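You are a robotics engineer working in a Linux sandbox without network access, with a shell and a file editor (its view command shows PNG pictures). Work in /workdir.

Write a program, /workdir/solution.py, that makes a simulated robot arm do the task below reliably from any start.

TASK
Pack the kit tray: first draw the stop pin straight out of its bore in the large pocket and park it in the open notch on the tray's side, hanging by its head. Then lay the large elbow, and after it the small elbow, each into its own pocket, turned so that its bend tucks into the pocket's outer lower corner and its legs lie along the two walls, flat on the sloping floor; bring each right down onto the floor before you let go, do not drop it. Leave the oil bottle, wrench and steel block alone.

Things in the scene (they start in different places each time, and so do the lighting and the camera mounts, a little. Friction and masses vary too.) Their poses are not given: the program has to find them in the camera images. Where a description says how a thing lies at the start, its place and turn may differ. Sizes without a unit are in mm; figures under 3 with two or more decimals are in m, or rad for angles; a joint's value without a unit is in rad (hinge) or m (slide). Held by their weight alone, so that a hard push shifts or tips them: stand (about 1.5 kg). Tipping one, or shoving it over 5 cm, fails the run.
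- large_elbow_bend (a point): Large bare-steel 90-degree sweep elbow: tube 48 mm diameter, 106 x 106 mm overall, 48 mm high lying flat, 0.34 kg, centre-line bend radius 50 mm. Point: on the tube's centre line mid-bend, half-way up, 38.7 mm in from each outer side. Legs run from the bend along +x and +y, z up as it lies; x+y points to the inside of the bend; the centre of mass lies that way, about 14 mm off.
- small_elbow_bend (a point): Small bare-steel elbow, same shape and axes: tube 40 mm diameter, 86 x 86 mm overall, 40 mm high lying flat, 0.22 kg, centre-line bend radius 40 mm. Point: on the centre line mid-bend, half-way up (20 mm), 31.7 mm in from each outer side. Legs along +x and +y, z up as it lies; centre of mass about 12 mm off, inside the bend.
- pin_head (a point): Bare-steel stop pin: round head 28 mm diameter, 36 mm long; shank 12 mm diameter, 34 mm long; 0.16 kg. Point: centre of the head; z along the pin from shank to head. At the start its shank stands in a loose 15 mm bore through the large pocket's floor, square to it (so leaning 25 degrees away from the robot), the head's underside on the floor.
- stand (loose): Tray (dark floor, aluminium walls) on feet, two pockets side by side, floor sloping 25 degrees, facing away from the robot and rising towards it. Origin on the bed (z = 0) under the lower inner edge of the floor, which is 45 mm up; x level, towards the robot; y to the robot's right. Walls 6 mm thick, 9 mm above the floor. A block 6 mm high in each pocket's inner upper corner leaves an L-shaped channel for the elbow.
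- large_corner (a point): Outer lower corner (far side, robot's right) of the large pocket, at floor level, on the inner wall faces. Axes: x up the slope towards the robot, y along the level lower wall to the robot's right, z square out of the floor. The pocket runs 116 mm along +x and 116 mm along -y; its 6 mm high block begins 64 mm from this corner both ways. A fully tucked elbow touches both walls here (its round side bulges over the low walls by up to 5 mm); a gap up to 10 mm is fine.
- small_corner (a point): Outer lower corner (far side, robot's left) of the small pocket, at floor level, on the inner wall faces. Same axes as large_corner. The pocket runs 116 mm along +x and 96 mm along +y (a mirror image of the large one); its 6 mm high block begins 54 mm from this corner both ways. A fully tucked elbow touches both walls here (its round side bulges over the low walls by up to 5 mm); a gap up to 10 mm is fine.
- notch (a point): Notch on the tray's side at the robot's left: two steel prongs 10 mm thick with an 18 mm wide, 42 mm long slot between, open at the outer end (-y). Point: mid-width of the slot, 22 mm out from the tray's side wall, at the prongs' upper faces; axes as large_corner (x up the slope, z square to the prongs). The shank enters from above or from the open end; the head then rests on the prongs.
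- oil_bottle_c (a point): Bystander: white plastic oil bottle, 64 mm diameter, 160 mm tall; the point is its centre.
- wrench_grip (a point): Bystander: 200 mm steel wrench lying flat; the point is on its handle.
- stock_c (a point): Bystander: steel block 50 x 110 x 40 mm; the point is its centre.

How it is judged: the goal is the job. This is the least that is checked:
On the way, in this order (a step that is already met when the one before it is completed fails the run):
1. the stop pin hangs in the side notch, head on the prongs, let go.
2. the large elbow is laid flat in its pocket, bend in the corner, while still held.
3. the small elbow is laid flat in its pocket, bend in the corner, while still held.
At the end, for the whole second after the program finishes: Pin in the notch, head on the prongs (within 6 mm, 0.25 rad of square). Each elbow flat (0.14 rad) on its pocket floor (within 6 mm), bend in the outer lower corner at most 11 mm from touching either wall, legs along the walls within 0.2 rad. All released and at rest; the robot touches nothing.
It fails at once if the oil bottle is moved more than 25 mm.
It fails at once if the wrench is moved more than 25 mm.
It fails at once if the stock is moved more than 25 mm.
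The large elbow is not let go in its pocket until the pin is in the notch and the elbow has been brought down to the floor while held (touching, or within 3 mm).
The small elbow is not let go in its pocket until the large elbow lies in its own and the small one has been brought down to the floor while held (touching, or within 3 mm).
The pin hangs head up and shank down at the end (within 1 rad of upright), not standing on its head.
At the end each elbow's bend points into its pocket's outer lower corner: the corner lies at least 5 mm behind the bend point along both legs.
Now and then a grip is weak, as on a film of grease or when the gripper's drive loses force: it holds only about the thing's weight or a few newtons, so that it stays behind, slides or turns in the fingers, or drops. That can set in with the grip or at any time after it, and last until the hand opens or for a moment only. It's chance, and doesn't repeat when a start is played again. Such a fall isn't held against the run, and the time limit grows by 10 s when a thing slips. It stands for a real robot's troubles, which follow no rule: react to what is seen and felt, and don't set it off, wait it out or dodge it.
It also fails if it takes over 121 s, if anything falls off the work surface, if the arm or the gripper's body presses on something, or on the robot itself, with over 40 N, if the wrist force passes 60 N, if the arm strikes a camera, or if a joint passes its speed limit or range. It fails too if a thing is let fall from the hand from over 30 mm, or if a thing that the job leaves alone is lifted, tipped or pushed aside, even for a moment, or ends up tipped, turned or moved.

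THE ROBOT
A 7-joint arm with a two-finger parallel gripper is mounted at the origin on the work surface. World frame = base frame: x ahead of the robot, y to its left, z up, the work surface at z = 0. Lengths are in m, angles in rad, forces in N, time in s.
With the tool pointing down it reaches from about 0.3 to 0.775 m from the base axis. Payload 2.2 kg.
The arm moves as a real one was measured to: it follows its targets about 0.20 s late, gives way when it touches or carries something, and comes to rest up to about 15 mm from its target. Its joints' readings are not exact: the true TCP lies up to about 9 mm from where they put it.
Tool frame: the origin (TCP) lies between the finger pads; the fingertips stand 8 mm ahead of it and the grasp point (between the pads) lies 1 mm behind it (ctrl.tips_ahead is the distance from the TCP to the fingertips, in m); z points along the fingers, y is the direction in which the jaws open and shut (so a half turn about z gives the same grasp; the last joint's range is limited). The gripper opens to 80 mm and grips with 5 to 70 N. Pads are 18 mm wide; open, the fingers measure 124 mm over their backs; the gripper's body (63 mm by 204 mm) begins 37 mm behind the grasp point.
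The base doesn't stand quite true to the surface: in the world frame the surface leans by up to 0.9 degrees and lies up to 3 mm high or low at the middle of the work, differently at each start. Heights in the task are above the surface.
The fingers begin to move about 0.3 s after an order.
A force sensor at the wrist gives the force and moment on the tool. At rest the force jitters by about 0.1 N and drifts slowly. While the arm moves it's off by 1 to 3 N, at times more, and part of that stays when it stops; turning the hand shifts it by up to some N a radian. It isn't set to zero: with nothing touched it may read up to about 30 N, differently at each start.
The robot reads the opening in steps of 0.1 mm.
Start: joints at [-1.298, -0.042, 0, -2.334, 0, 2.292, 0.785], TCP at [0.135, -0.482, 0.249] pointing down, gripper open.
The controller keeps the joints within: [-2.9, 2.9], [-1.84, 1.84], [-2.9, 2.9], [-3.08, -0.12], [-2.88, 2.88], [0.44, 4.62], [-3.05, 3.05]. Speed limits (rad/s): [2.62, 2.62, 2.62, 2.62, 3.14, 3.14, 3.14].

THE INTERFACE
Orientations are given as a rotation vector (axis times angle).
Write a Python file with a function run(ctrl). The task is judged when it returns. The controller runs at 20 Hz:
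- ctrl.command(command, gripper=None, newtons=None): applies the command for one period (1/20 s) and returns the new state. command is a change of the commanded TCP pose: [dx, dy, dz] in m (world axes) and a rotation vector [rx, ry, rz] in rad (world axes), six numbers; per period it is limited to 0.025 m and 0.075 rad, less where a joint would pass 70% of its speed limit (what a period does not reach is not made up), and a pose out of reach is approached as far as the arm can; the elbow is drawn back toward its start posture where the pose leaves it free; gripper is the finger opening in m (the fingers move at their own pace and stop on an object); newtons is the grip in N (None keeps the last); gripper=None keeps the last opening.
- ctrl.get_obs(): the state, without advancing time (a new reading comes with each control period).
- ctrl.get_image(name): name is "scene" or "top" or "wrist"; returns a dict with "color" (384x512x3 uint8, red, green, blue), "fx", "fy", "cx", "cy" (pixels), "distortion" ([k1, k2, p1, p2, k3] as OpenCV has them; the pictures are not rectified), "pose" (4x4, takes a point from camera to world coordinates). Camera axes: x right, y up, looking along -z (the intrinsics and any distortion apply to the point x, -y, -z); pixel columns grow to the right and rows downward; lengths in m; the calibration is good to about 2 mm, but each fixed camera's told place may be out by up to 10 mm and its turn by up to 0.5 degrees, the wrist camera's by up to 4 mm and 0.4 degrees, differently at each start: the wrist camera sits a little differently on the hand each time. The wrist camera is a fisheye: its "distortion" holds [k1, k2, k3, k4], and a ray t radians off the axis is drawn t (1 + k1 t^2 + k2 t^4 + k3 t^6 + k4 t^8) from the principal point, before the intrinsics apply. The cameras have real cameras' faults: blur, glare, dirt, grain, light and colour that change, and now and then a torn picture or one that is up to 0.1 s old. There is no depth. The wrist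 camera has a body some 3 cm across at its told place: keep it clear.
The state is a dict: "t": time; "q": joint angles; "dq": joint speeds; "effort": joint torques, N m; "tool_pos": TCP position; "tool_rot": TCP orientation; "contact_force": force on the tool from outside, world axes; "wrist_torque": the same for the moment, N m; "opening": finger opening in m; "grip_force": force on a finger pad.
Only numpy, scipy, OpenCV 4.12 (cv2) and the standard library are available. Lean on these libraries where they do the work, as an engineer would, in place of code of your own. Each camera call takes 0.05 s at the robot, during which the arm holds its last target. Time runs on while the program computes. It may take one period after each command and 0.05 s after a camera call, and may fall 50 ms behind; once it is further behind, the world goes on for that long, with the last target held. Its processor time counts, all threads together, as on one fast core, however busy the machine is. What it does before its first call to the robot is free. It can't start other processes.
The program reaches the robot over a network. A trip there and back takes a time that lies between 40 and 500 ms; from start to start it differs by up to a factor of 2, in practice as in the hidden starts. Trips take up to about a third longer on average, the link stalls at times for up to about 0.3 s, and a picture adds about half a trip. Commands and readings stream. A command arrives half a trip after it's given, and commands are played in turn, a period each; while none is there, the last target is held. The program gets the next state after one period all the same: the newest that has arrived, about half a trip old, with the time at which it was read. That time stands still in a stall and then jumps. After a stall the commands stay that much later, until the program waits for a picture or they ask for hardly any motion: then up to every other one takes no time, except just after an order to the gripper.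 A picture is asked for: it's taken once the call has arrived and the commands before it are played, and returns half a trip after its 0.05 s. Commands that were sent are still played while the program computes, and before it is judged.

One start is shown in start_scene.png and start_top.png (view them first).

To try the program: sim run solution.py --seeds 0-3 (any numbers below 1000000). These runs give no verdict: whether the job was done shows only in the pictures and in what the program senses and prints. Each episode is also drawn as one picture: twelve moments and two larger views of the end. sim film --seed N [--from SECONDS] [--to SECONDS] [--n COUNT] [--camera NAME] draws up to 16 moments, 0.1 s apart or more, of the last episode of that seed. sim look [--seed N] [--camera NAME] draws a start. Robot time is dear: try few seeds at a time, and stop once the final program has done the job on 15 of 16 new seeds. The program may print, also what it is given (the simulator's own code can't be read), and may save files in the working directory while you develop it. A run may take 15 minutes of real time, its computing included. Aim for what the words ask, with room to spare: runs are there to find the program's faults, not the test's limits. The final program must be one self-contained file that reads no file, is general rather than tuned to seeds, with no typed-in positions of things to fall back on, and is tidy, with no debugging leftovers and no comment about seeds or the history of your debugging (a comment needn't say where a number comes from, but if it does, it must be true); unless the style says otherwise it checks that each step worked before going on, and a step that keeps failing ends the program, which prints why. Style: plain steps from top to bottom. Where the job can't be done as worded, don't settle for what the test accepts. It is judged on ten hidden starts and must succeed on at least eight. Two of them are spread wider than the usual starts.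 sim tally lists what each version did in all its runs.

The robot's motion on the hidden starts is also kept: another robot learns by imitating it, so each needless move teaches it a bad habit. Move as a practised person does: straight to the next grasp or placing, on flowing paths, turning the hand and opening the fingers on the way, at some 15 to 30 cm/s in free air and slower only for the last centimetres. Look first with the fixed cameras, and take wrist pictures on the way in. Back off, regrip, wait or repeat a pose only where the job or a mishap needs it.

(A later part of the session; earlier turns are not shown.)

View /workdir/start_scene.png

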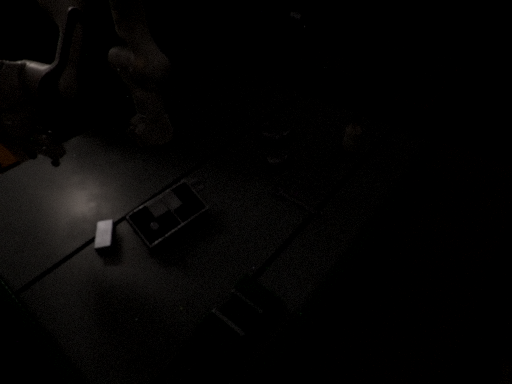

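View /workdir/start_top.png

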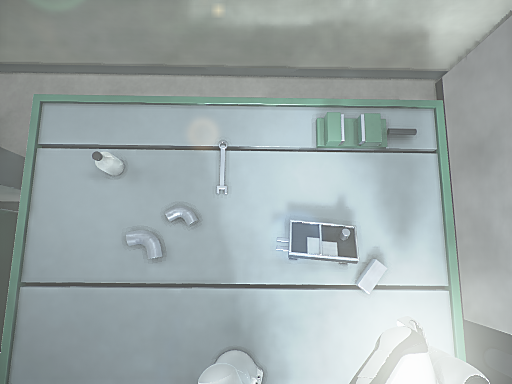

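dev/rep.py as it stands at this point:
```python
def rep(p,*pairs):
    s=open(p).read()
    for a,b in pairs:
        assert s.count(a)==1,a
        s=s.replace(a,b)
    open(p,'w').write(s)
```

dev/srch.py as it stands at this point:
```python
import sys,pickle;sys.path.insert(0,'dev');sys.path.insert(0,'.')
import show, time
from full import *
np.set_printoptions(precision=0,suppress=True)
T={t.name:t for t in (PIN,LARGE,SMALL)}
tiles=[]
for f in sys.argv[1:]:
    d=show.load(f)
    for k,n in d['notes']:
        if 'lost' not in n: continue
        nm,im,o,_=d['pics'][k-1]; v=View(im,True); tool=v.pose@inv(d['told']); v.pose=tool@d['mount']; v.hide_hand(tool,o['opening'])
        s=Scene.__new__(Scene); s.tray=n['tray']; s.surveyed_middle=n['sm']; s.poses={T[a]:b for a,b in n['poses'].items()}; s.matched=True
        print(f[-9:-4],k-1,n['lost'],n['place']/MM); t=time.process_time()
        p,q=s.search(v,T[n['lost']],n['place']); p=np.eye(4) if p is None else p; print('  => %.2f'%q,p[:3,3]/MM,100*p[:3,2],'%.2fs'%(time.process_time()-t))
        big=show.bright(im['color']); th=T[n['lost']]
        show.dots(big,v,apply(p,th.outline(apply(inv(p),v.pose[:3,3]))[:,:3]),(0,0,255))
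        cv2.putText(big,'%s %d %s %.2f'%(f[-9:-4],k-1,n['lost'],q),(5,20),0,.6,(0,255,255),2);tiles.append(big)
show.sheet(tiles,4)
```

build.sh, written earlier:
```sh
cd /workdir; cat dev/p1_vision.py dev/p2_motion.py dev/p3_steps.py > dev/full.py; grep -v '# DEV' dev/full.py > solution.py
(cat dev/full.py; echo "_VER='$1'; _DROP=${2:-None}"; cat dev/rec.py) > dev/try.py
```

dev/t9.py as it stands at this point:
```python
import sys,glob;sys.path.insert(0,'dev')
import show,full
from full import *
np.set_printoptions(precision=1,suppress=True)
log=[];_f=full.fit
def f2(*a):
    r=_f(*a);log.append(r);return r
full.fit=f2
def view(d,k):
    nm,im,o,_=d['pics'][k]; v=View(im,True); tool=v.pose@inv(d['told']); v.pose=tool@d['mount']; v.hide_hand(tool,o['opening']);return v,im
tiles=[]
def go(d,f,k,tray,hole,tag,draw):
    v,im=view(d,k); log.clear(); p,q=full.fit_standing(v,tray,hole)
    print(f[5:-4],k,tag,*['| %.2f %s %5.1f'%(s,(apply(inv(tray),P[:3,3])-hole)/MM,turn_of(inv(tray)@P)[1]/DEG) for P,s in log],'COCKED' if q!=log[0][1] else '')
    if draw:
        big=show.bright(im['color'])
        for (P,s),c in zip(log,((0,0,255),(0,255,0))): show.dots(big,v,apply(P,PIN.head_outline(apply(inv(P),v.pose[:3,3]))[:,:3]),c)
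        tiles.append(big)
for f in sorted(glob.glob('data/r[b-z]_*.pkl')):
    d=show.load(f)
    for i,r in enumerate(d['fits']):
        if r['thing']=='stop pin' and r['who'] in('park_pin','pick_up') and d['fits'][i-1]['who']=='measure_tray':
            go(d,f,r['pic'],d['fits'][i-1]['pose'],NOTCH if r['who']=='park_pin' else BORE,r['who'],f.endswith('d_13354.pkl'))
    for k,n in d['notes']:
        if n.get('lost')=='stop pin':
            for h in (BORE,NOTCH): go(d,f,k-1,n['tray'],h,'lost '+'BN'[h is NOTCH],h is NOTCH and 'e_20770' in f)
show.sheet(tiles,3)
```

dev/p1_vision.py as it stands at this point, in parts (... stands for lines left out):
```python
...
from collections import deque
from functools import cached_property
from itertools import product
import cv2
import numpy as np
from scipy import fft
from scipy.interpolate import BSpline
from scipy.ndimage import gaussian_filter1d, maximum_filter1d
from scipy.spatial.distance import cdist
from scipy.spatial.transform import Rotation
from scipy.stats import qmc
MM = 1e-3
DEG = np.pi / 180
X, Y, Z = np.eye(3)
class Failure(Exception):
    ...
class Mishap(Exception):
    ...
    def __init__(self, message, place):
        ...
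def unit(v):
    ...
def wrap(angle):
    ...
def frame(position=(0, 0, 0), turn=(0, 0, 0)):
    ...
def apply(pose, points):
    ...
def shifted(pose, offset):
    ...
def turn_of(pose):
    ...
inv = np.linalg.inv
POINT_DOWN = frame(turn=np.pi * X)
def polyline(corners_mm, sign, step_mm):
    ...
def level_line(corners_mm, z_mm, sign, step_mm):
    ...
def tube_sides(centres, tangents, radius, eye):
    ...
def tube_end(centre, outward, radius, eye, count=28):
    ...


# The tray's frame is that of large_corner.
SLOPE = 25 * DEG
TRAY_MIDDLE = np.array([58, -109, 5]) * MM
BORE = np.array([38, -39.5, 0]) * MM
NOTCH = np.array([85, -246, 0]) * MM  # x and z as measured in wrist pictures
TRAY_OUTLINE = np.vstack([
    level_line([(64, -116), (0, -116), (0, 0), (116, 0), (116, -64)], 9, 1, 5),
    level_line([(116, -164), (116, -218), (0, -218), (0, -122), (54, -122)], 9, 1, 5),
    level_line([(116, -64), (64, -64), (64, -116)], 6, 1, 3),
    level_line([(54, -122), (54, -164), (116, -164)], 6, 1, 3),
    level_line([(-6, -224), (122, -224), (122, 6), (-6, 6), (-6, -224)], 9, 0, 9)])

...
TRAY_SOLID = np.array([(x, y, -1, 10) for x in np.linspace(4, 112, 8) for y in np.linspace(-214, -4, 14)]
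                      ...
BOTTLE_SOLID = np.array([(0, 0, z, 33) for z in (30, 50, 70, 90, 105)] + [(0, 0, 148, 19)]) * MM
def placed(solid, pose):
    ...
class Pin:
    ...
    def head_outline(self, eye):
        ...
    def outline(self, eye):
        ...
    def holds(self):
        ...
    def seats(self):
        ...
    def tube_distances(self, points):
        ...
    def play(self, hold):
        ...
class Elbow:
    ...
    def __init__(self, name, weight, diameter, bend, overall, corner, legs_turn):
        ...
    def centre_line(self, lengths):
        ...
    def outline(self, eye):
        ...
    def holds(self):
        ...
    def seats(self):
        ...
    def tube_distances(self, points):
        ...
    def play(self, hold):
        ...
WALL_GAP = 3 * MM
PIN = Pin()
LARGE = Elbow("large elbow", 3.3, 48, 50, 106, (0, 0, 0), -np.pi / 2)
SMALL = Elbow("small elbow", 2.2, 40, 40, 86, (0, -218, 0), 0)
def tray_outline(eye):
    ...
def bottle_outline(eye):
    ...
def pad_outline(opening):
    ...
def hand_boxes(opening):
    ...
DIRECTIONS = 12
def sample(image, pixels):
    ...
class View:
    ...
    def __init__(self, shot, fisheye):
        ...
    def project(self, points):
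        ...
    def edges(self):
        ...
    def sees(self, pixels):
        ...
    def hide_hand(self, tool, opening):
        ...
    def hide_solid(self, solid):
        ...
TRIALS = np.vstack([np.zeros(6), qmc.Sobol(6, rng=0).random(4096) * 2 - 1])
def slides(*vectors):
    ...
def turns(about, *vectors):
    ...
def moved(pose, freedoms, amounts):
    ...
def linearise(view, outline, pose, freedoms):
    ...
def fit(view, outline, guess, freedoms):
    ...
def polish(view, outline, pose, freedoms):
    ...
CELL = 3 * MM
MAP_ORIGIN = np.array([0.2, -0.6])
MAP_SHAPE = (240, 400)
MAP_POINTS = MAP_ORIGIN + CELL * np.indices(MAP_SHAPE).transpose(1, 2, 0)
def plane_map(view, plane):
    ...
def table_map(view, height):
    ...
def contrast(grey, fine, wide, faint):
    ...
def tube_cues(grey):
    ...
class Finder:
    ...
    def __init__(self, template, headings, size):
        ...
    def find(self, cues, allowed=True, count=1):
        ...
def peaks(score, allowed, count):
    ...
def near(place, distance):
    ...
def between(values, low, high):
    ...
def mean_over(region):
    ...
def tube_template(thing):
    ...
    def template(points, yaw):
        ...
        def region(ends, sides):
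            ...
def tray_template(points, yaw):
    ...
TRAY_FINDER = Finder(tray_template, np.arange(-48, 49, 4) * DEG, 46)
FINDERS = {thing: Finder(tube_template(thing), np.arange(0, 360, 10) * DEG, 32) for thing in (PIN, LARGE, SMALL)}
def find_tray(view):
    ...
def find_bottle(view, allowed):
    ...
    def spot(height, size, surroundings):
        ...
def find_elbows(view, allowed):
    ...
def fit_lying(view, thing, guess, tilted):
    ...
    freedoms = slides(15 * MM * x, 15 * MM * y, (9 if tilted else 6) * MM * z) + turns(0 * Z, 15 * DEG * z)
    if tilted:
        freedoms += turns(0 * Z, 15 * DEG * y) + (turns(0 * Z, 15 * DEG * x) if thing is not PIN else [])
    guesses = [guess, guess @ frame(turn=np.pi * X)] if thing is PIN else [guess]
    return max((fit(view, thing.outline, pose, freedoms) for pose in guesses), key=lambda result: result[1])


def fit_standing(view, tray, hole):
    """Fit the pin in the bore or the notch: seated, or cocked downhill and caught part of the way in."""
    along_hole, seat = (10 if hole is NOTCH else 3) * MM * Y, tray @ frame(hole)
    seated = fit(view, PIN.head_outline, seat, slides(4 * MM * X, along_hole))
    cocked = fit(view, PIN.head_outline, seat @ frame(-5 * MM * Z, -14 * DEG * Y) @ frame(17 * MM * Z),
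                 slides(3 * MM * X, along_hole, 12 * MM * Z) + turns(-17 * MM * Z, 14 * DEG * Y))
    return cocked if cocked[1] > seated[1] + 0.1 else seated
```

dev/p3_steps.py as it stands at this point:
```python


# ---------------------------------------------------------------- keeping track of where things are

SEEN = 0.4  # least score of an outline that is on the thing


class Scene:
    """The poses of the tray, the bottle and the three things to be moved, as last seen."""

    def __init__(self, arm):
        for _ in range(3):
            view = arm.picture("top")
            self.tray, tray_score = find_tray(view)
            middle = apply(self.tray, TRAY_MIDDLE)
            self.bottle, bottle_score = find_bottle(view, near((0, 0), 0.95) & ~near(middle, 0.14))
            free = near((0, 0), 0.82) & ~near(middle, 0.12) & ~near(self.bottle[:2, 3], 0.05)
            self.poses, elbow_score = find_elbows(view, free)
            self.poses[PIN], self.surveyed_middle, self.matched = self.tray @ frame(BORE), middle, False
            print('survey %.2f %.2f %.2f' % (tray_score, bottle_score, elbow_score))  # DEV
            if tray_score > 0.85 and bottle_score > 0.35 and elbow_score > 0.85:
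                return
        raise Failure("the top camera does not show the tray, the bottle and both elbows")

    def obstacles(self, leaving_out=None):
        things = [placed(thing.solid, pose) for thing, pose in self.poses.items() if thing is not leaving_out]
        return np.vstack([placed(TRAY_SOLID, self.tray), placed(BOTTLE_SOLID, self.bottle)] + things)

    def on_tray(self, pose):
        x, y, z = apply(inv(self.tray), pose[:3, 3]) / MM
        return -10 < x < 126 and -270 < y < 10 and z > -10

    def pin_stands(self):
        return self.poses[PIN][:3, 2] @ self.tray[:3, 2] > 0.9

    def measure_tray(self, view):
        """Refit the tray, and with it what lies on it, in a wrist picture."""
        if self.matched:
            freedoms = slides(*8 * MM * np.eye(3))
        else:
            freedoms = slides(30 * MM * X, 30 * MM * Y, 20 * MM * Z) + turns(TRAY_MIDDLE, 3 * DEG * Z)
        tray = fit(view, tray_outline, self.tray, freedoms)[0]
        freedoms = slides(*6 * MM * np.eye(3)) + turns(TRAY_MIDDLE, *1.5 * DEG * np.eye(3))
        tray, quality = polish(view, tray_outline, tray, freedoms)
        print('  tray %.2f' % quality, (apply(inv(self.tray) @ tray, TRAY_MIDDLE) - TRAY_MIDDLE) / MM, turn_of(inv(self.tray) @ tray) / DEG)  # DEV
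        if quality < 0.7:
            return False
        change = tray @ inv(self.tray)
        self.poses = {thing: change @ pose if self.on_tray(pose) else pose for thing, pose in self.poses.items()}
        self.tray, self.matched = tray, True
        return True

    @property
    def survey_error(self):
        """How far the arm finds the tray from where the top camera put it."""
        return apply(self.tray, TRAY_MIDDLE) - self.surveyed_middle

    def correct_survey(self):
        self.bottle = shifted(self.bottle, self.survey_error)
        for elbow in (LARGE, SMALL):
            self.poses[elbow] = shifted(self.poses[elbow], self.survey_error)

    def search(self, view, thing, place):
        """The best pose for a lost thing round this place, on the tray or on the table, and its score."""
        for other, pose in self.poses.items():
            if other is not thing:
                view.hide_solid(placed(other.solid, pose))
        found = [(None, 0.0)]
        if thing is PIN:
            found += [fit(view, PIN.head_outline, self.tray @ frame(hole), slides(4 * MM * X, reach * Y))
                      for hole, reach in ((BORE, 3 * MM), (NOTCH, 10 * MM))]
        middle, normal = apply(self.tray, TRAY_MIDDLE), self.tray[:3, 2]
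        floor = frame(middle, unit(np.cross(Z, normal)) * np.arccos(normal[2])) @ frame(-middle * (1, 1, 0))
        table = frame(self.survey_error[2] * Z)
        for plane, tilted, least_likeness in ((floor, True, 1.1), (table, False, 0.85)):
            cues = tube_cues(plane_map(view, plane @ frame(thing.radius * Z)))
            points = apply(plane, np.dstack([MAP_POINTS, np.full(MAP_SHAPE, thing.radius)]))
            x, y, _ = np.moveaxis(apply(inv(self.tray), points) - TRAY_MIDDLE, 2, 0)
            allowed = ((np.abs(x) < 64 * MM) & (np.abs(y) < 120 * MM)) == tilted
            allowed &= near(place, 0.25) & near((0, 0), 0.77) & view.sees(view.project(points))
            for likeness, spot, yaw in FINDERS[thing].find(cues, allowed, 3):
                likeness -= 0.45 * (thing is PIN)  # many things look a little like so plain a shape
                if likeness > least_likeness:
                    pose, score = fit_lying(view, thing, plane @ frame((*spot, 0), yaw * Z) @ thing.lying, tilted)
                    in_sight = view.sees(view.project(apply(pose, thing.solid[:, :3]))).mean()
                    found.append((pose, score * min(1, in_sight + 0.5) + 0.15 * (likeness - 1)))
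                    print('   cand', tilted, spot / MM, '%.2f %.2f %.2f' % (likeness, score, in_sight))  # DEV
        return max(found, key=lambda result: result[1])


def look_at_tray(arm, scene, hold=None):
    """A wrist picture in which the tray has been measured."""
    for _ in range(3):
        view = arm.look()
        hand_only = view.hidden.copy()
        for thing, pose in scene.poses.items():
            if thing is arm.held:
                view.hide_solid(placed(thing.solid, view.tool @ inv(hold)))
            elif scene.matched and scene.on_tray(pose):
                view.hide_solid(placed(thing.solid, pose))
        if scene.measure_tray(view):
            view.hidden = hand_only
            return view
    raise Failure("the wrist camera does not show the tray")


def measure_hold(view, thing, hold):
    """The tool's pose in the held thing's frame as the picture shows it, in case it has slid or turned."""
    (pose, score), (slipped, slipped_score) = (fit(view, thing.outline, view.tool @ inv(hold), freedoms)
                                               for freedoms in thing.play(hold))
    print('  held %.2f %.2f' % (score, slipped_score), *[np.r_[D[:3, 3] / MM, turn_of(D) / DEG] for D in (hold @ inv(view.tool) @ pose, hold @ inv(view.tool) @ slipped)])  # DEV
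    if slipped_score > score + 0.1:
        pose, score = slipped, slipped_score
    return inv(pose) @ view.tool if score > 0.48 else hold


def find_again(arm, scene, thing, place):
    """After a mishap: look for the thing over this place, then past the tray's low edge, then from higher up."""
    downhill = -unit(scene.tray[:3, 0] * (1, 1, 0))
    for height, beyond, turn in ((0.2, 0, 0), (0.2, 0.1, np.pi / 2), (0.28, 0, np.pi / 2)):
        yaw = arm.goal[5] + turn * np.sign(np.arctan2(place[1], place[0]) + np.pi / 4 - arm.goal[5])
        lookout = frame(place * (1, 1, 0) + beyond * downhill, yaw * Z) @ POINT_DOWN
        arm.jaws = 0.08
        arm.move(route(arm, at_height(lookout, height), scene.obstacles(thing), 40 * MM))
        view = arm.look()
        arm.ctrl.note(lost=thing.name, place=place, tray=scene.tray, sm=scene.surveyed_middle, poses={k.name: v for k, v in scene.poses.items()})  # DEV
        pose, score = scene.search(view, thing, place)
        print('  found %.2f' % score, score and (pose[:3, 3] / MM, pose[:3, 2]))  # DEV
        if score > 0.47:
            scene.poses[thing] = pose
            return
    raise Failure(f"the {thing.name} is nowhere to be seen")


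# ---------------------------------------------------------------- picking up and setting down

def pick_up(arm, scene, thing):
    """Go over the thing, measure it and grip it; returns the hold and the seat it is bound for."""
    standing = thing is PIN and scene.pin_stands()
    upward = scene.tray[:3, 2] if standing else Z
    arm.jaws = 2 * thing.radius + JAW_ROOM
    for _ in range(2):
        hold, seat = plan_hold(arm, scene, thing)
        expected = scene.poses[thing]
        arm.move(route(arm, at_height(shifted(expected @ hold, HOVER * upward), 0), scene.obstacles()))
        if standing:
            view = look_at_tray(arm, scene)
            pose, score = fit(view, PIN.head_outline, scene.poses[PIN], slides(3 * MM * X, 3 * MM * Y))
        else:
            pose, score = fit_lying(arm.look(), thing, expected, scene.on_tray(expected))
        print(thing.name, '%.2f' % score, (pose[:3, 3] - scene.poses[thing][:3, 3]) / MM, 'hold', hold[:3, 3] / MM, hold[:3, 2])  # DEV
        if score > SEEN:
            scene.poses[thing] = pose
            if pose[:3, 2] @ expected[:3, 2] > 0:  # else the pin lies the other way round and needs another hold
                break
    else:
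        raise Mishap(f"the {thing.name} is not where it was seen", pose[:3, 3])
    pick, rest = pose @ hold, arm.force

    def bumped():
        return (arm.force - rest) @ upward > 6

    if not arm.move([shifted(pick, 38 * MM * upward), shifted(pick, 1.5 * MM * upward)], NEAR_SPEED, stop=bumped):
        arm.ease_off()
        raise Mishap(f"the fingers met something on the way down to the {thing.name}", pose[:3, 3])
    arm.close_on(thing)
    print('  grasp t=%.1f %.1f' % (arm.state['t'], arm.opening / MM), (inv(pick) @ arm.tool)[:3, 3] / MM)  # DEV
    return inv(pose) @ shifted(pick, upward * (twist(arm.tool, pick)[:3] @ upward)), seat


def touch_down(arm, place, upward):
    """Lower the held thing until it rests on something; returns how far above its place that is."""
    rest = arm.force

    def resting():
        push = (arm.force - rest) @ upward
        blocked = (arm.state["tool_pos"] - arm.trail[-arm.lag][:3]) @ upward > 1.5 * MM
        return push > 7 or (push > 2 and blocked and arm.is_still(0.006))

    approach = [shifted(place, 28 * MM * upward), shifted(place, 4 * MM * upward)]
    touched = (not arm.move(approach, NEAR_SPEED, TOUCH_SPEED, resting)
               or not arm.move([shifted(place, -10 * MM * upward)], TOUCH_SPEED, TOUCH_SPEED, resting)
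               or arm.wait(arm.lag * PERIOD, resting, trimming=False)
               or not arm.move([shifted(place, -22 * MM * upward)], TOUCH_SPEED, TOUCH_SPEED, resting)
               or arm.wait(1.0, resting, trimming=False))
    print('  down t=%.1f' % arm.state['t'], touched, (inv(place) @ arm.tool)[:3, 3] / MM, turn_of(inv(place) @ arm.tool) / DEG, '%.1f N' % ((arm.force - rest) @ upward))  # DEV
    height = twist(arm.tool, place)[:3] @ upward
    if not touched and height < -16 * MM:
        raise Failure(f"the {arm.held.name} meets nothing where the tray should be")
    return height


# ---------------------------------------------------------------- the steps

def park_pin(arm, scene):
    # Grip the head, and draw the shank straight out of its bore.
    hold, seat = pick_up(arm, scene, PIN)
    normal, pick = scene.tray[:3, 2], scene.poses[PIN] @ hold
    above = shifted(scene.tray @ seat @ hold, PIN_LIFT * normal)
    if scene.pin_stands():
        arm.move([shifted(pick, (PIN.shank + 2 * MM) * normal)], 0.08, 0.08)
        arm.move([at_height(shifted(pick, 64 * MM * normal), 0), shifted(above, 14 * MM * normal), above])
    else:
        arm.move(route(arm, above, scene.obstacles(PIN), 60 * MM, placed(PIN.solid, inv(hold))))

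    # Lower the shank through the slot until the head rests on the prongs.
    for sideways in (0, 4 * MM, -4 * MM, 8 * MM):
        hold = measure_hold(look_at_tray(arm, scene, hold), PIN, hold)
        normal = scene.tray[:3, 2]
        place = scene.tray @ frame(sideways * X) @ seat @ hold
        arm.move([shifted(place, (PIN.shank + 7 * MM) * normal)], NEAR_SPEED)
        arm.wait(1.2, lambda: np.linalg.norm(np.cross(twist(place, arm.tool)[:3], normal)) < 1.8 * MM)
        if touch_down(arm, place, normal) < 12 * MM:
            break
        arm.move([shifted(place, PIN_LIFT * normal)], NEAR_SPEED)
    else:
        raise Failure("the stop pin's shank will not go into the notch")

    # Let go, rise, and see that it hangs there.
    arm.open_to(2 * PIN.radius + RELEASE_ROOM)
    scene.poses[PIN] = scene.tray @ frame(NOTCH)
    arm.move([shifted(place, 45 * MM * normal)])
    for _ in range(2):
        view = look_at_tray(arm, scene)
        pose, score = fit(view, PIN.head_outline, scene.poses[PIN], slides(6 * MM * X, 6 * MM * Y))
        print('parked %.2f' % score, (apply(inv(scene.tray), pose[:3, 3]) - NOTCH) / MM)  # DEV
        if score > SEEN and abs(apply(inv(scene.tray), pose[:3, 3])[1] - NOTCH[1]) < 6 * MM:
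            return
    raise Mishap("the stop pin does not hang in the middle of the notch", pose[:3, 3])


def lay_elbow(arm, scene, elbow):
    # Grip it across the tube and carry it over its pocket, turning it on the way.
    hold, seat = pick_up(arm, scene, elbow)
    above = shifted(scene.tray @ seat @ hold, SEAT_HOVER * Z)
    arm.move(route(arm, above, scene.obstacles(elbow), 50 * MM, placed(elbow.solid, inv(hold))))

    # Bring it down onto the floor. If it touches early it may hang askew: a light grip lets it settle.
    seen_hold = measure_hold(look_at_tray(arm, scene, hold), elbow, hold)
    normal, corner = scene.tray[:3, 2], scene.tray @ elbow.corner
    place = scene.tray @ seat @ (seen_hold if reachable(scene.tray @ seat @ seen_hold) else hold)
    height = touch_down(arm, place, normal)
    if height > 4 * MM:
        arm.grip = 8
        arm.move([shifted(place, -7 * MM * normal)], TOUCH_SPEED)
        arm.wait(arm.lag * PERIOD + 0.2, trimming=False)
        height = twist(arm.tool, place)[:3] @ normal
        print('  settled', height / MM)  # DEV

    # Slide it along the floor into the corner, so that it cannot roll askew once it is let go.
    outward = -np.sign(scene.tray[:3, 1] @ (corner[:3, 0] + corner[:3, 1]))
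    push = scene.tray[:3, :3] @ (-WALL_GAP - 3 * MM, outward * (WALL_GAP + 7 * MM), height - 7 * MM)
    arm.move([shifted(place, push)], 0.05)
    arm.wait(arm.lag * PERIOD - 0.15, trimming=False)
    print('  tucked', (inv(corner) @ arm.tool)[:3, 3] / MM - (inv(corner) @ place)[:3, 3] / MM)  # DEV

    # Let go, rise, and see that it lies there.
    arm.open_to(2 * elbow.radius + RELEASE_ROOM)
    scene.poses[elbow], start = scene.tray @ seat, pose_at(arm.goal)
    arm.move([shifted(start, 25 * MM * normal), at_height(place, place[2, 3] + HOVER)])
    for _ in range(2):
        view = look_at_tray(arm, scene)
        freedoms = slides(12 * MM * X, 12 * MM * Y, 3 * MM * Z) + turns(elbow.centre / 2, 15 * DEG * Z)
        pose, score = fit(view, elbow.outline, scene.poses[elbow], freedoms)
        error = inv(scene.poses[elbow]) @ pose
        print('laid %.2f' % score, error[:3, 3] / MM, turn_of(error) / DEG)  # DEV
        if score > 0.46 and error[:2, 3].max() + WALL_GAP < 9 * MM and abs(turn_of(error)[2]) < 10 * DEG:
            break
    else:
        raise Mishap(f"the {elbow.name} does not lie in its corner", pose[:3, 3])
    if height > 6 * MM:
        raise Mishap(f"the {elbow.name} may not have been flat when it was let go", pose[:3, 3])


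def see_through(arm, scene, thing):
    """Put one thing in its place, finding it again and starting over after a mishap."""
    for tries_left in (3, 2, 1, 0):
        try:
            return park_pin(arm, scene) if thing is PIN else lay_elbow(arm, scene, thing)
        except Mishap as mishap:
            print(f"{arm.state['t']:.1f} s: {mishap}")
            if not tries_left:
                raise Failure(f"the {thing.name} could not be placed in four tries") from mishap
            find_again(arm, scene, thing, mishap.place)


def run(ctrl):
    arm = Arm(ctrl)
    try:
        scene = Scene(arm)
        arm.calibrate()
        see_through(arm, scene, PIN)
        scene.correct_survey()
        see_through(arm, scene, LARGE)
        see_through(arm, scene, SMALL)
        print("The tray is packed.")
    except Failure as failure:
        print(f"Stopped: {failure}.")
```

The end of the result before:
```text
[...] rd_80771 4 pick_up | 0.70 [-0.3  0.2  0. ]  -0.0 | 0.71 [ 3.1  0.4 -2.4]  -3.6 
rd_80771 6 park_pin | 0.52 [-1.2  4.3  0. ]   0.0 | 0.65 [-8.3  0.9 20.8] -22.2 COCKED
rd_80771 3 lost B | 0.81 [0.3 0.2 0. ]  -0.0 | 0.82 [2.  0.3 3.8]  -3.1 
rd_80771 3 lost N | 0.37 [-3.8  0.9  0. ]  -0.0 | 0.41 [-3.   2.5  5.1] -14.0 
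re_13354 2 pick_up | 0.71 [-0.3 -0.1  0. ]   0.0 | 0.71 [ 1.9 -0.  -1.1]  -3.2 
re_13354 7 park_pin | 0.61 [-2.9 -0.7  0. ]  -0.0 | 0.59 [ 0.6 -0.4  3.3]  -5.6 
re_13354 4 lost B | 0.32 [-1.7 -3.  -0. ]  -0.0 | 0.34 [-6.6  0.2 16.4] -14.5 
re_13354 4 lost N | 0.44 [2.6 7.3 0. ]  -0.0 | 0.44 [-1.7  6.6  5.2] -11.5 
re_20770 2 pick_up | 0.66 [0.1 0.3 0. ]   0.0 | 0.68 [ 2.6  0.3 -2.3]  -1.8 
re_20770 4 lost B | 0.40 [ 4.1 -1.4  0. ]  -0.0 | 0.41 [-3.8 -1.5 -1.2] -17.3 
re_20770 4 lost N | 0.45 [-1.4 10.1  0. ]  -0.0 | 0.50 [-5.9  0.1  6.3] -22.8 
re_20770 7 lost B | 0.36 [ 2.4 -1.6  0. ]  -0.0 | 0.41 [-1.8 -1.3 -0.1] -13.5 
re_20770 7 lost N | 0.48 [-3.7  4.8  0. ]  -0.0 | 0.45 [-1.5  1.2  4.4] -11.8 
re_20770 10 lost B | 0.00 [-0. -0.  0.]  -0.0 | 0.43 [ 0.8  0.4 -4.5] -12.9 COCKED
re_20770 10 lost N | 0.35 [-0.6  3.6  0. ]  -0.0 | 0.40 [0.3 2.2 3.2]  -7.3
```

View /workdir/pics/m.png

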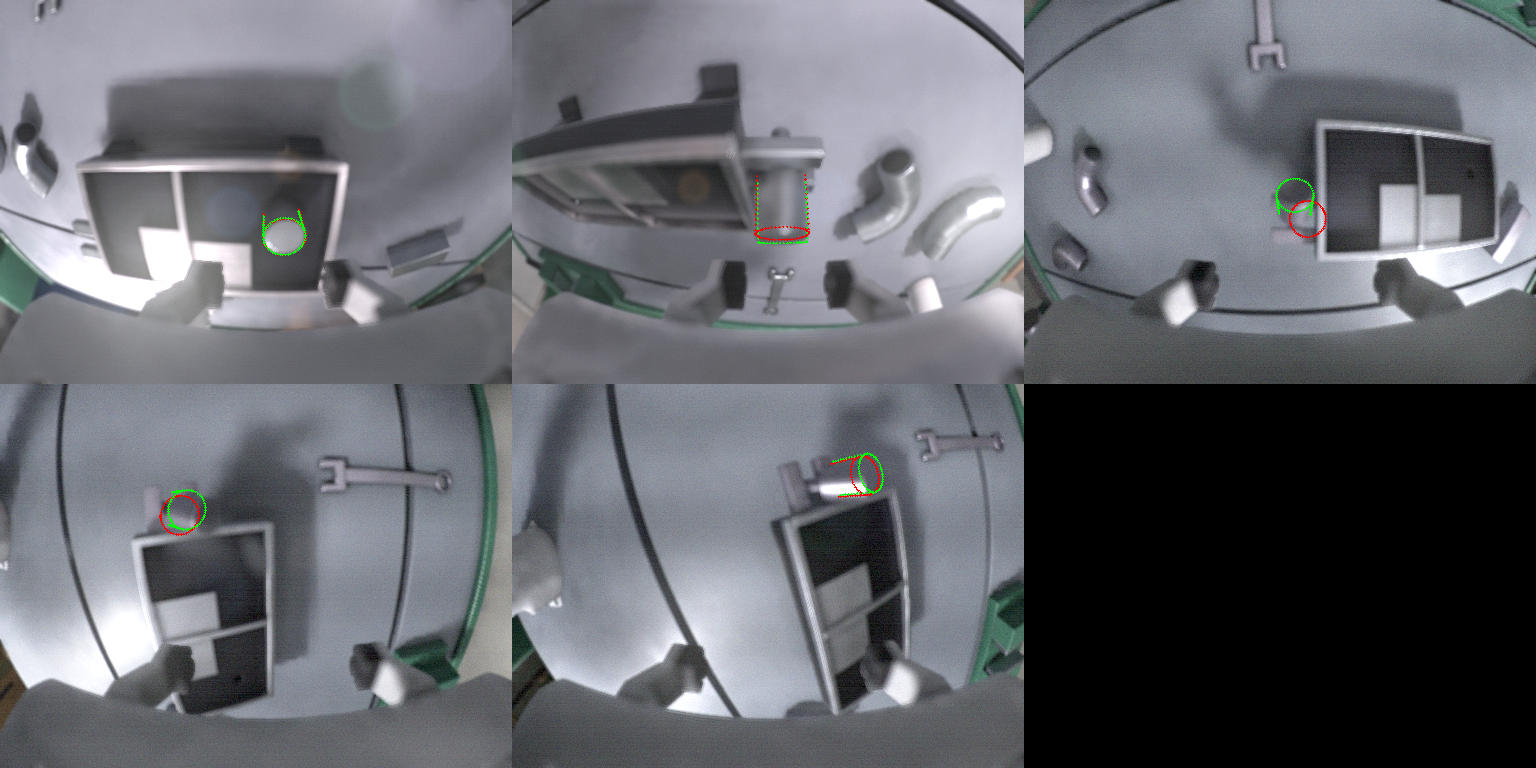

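```bash
cd /workdir && python3 - <<'E'
s=open('dev/t9.py').read()
a=s.index("    for i,r in enumerate(d['fits'])");b=s.index("    for k,n in d['notes']")
s=s[:a]+s[b:]
s=s.replace("            for h in (BORE,NOTCH): go(d,f,k-1,n['tray'],h,'lost '+'BN'[h is NOTCH],h is NOTCH and 'e_20770' in f)",
"""            sc=Scene.__new__(Scene);sc.tray=n['tray'];sc.matched=True;sc.poses={};sc.measure_tray(view(d,k-1)[0])
            for h in (BORE,NOTCH): go(d,f,k-1,sc.tray,h,'lost '+'BN'[h is NOTCH],h is NOTCH)""")
s=s.replace("tiles.append(big)","c=np.int32(v.project(apply(tray,hole)[None])[0]);tiles.append(cv2.resize(np.hstack([cv2.getRectSubPix(b,(90,90),tuple(map(float,c))) for b in (show.bright(im['color']),big)]),None,fx=4,fy=4,interpolation=cv2.INTER_CUBIC))").replace("sheet(tiles,3)","sheet(tiles,2)")
open('dev/t10.py','w').write(s)
E
python3 dev/t10.py
```

View /workdir/pics/m.png

```text
  tray 0.96 [ 1.4 -1.1  4.8] [-0.3  0.3  0.2]
rd_13354 3 lost B | 0.33 [0.7 2.2 0. ]   0.0 | 0.39 [-9.1 -0.1 16.7] -22.9 
rd_13354 3 lost N | 0.43 [-2.4  9.3  0. ]   0.0 | 0.48 [ 0.7 10.6  5.2]  -7.1 
  tray 0.92 [ 3.1 -3.2  3.5] [-0.3 -0.5  0.3]
rd_20770 3 lost B | 0.38 [-0.4 -1.6  0. ]  -0.0 | 0.40 [-4.  -0.4  2.1] -20.1 
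rd_20770 3 lost N | 0.39 [ 2.4  8.1 -0. ]  -0.0 | 0.44 [-5.8  0.9 22.9] -12.1 
  tray 0.98 [1.3 0.1 1.9] [-0.1  0.3  0.2]
rd_80771 3 lost B | 0.81 [-0.9  0.3  0. ]  -0.0 | 0.82 [1.7 0.2 2.3]  -4.2 
rd_80771 3 lost N | 0.38 [2.3 4.7 0. ]  -0.0 | 0.40 [-4.5  4.3  5.5] -15.3 
  tray 0.99 [ 0.9 -0.7  1. ] [-0.3 -0.   0.1]
re_13354 4 lost B | 0.32 [-2.3 -3.2  0. ]   0.0 | 0.35 [-6.2 -0.4 16.6] -15.8 
re_13354 4 lost N | 0.43 [1.8 2.8 0. ]   0.0 | 0.44 [-2.7  4.6  9.3] -12.1 
  tray 0.93 [ 0.8 -1.2 -0. ] [-0.3 -0.7 -0. ]
re_20770 4 lost B | 0.41 [ 3.6 -0.9  0. ]   0.0 | 0.42 [-4.3 -2.1  0.5] -16.8 
re_20770 4 lost N | 0.41 [-0.7  2.   0. ]   0.0 | 0.51 [-6.1  1.2  5.4] -24.3 COCKED
  tray 0.93 [ 0.8 -0.4  0.4] [ 0.3 -1.3 -0.3]
re_20770 7 lost B | 0.37 [ 2.3 -1.9  0. ]   0.0 | 0.40 [-1.7 -0.4 -0.3] -14.3 
re_20770 7 lost N | 0.48 [-3.   5.5  0. ]   0.0 | 0.45 [-1.5  2.1  4.5] -10.4 
  tray 0.87 [11.9  0.1 -2.7] [ 1.  -0.5  2.2]
re_20770 10 lost B | 0.00 [-0.  0.  0.]   0.0 | 0.00 [-4.1  0.  11.5] -14.0 
re_20770 10 lost N | 0.38 [ 2.5 -1.7 -0. ]   0.0 | 0.40 [-4.1  0.5 17.7]  -9.1
```

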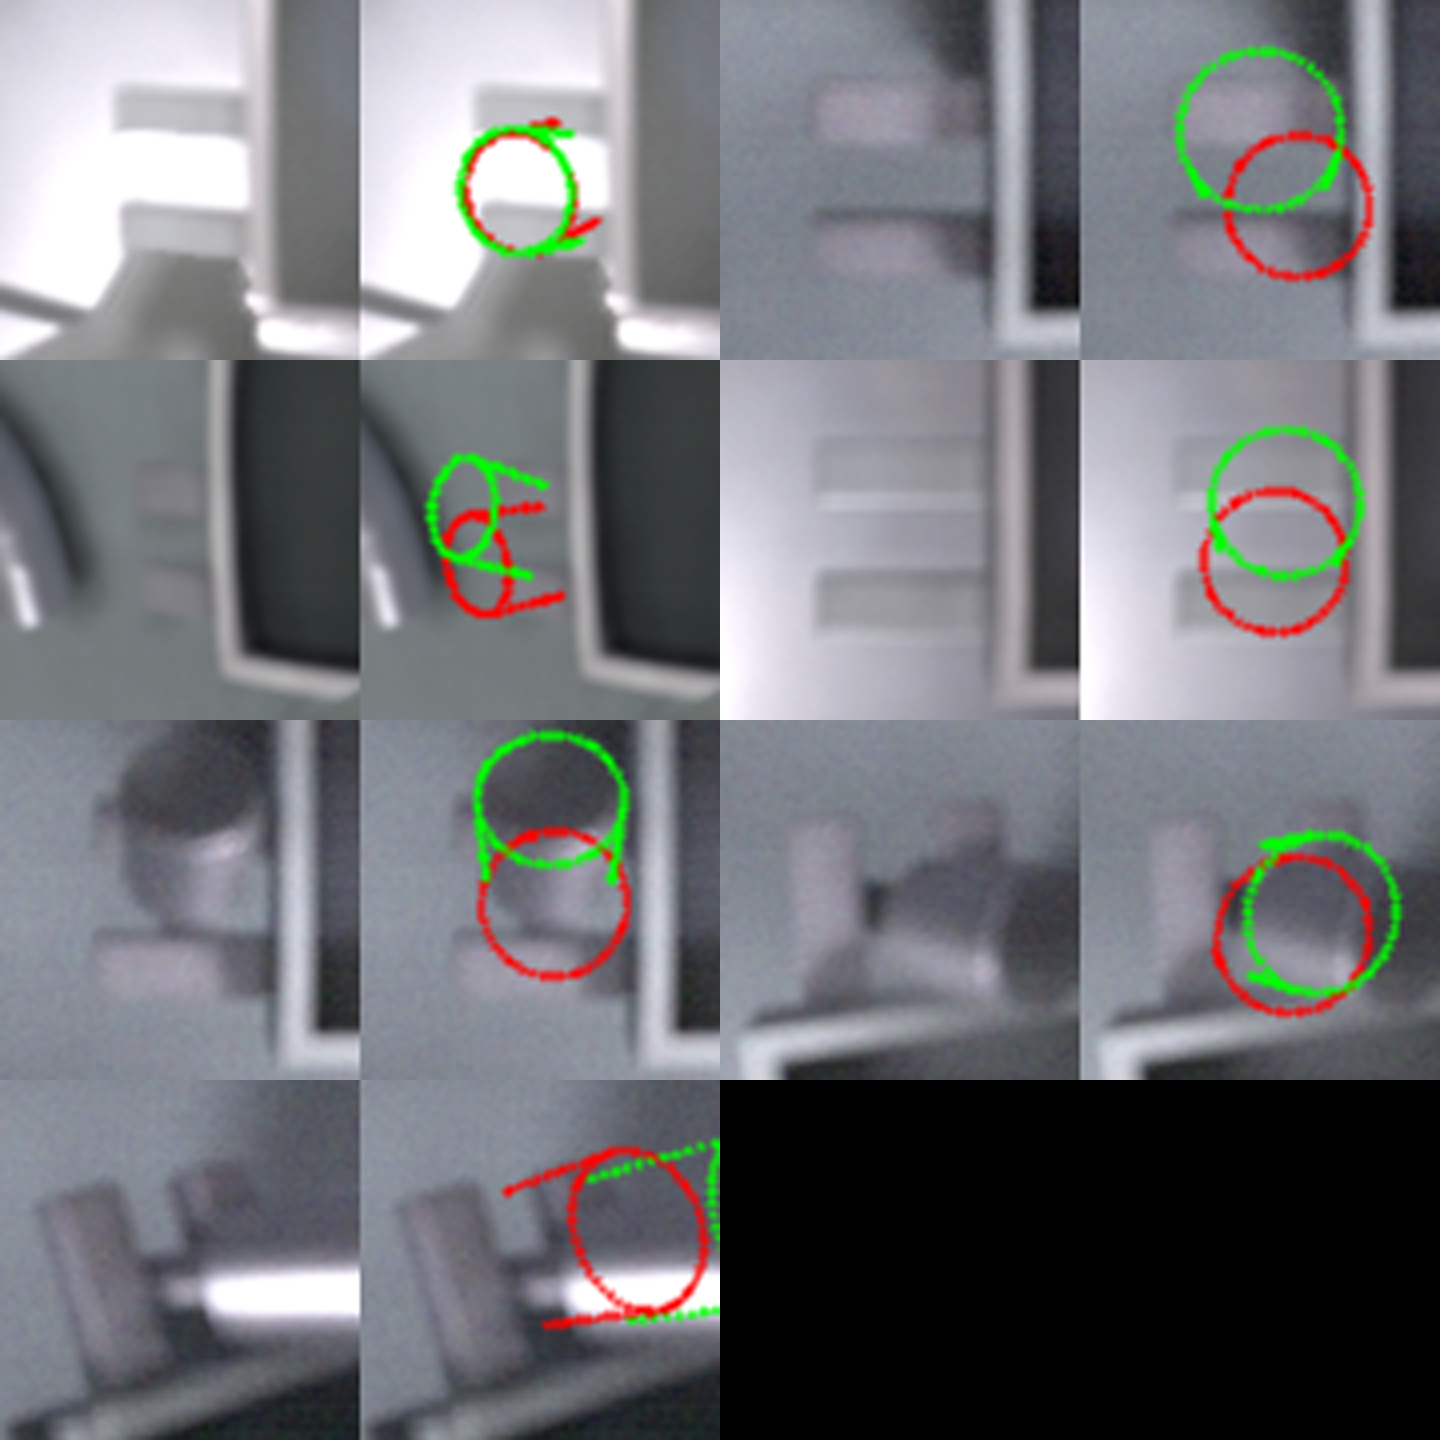

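```bash
cd /workdir && python3 - <<'E'
import sys;sys.path.insert(0,'dev')
from rep import rep
s=open('dev/p1_vision.py').read(); s=s[:s.index("\n\ndef fit_standing")]; open('dev/p1_vision.py','w').write(s)
rep('dev/p1_vision.py',("TRAY_OUTLINE = np.vstack([","WEDGED = frame(NOTCH + np.array([-5, 0, 9]) * MM, -42 * DEG * Y)  # how a pin that falls into the notch can jam\nTRAY_OUTLINE = np.vstack(["))
rep('dev/p3_steps.py',
("""                      for hole, reach in ((BORE, 3 * MM), (NOTCH, 10 * MM))]
""","""                      for hole, reach in ((BORE, 3 * MM), (NOTCH, 10 * MM))]
            freedoms = slides(4 * MM * X, 12 * MM * Y, 8 * MM * Z) + turns(0 * Z, 15 * DEG * X, 12 * DEG * Y)
            found.append(fit(view, PIN.outline, self.tray @ WEDGED, freedoms))
            print('   holes', *['%.2f' % q for p, q in found[1:]], (inv(self.tray @ WEDGED) @ found[-1][0])[:3, 3] / MM, turn_of(inv(self.tray @ WEDGED) @ found[-1][0]) / DEG)  # DEV
"""),
("""            cues = tube_cues(plane_map(view, plane @ frame(thing.radius * Z)))
""","""            if not tilted:
                view.hide_solid(placed(TRAY_SOLID, self.tray))
            cues = tube_cues(plane_map(view, plane @ frame(thing.radius * Z)))
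"""),
("""        found = [(None, 0.0)]
""","""        self.measure_tray(view)
        found = [(None, 0.0)]
"""))
E
sh dev/build.sh e; python3 dev/srch.py data/r[de]_*.pkl
```

View /workdir/pics/m.png

```text
13354 3 stop pin [510. -65. 153.]
  tray 0.96 [ 1. -1.  5.] [-0.  0.  0.]
   holes 0.33 0.43 0.44 [ 1.  7. -3.] [-9.  0.  0.]
   cand False [695.  27.] 1.55 0.72 0.33
   cand False [356.  93.] 1.10 0.55 0.00
   cand False [ 347. -174.] 1.03 0.71 0.00
  => 0.68 [703.  24.  20.] [-23. -97.   0.] 1.45s
13354 9 large elbow [ 519. -146.  171.]
  tray 0.96 [4. 5. 0.] [ 0.  0. -1.]
   cand False [ 653. -213.] 1.68 0.55 1.00
  => 0.65 [ 657. -206.   30.] [  0.   0. 100.] 1.12s
13354 15 small elbow [500. -26.  76.]
  tray 0.84 [ 0. -0.  2.] [ 0.  1. -0.]
   cand True [497. -30.] 1.47 0.62 1.00
   cand False [302.  99.] 0.92 0.42 0.82
   cand False [326.   6.] 0.88 0.56 0.73
  => 0.69 [506. -26.  81.] [39.  7. 92.] 1.28s
20770 3 stop pin [555. -62. 153.]
  tray 0.92 [ 3. -3.  4.] [-0. -0.  0.]
   holes 0.38 0.39 0.43 [ 1. 10.  1.] [ 7. -3. -0.]
   cand False [599. -60.] 1.10 0.53 1.00
   cand False [722. -39.] 0.99 0.52 0.83
   cand False [ 596. -120.] 0.87 0.64 0.00
  => 0.55 [598. -61.  21.] [98. 18.  0.] 1.66s
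20770 8 large elbow [ 557. -263.  139.]
  tray 0.79 [-1.  8. -0.] [ 1.  1. -0.]
   cand True [ 560. -261.] 1.40 0.57 1.00
   cand False [ 389. -237.] 0.99 0.32 1.00
   cand False [ 383. -321.] 0.98 0.30 0.73
  => 0.63 [ 570. -261.   90.] [40. -2. 91.] 1.33s
20770 13 small elbow [566. -69. 157.]
  tray 0.92 [ 1. -4.  3.] [-1. -0.  0.]
  => 0.00 [0. 0. 0.] [  0.   0. 100.] 0.87s
20770 16 small elbow [298.  31.  26.]
  tray 0.78 [-4.  5.  3.] [-0. -3. -0.]
  => 0.00 [0. 0. 0.] [  0.   0. 100.] 0.82s
20770 18 small elbow [ 558. -135.   82.]
  tray 0.88 [ 1. -2.  4.] [-1. -1.  0.]
  => 0.00 [0. 0. 0.] [  0.   0. 100.] 0.87s
20770 19 small elbow [ 558. -135.   82.]
  tray 0.97 [ 2. -1.  4.] [-1. -1. -0.]
  => 0.00 [0. 0. 0.] [  0.   0. 100.] 0.87s
80771 3 stop pin [ 585. -330.  105.]
  tray 0.98 [1. 0. 2.] [-0.  0.  0.]
   holes 0.81 0.38 0.46 [-0. 12. -6.] [-17.  -1.   0.]
   cand False [ 368. -267.] 0.99 0.32 0.83
   cand False [ 359. -324.] 0.93 0.37 0.83
  => 0.81 [ 568. -329.   71.] [41. -6. 91.] 1.35s
80771 8 large elbow [ 579. -105.  186.]
  tray 0.84 [ 1. -2.  2.] [-0. -0.  0.]
   cand False [569.  75.] 1.00 0.51 1.00
   cand False [419. -30.] 0.86 0.31 0.45
  => 0.51 [565.  83.  36.] [  0.   0. 100.] 1.02s
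80771 14 small elbow [ 611. -188.  127.]
  tray 0.94 [ 1. -1.  2.] [-1.  0.  1.]
  => 0.00 [0. 0. 0.] [  0.   0. 100.] 0.89s
13354 4 stop pin [469.  31. 146.]
  tray 0.99 [ 1. -1.  1.] [-0. -0.  0.]
   holes 0.32 0.43 0.39 [-0. 11. -1.] [ 5. -1.  0.]
   cand False [509.  39.] 1.09 0.58 1.00
   cand False [356.  81.] 0.92 0.27 1.00
  => 0.59 [510.  37.  22.] [99. 13.  0.] 1.51s
20770 4 stop pin [546. -60. 146.]
  tray 0.93 [ 1. -1. -0.] [-0. -1. -0.]
   holes 0.41 0.41 0.48 [-0.  3. -5.] [3. 3. 0.]
   cand False [722. -39.] 0.97 0.50 0.67
   cand False [ 350. -171.] 0.94 0.43 0.17
  => 0.49 [723. -40.  25.] [100.  -6.  -0.] 1.44s
20770 7 stop pin [ 597. -127.   21.]
  tray 0.93 [ 1. -0.  0.] [ 0. -1. -0.]
   holes 0.37 0.48 0.44 [ 1. 12. -1.] [ 5.  6. -0.]
  => 0.48 [521. -63.  87.] [44. -1. 90.] 1.20s
20770 10 stop pin [ 456. -130.   20.]
  tray 0.87 [12.  0. -3.] [ 1. -0.  2.]
   holes 0.00 0.38 0.40 [-2.  3. -6.] [-1. -4. -0.]
   cand True [503. -78.] 1.11 0.47 1.00
   cand False [536. -69.] 0.91 0.69 0.00
  => 0.49 [499. -80. 106.] [ 88.   5. -47.] 1.53s
```

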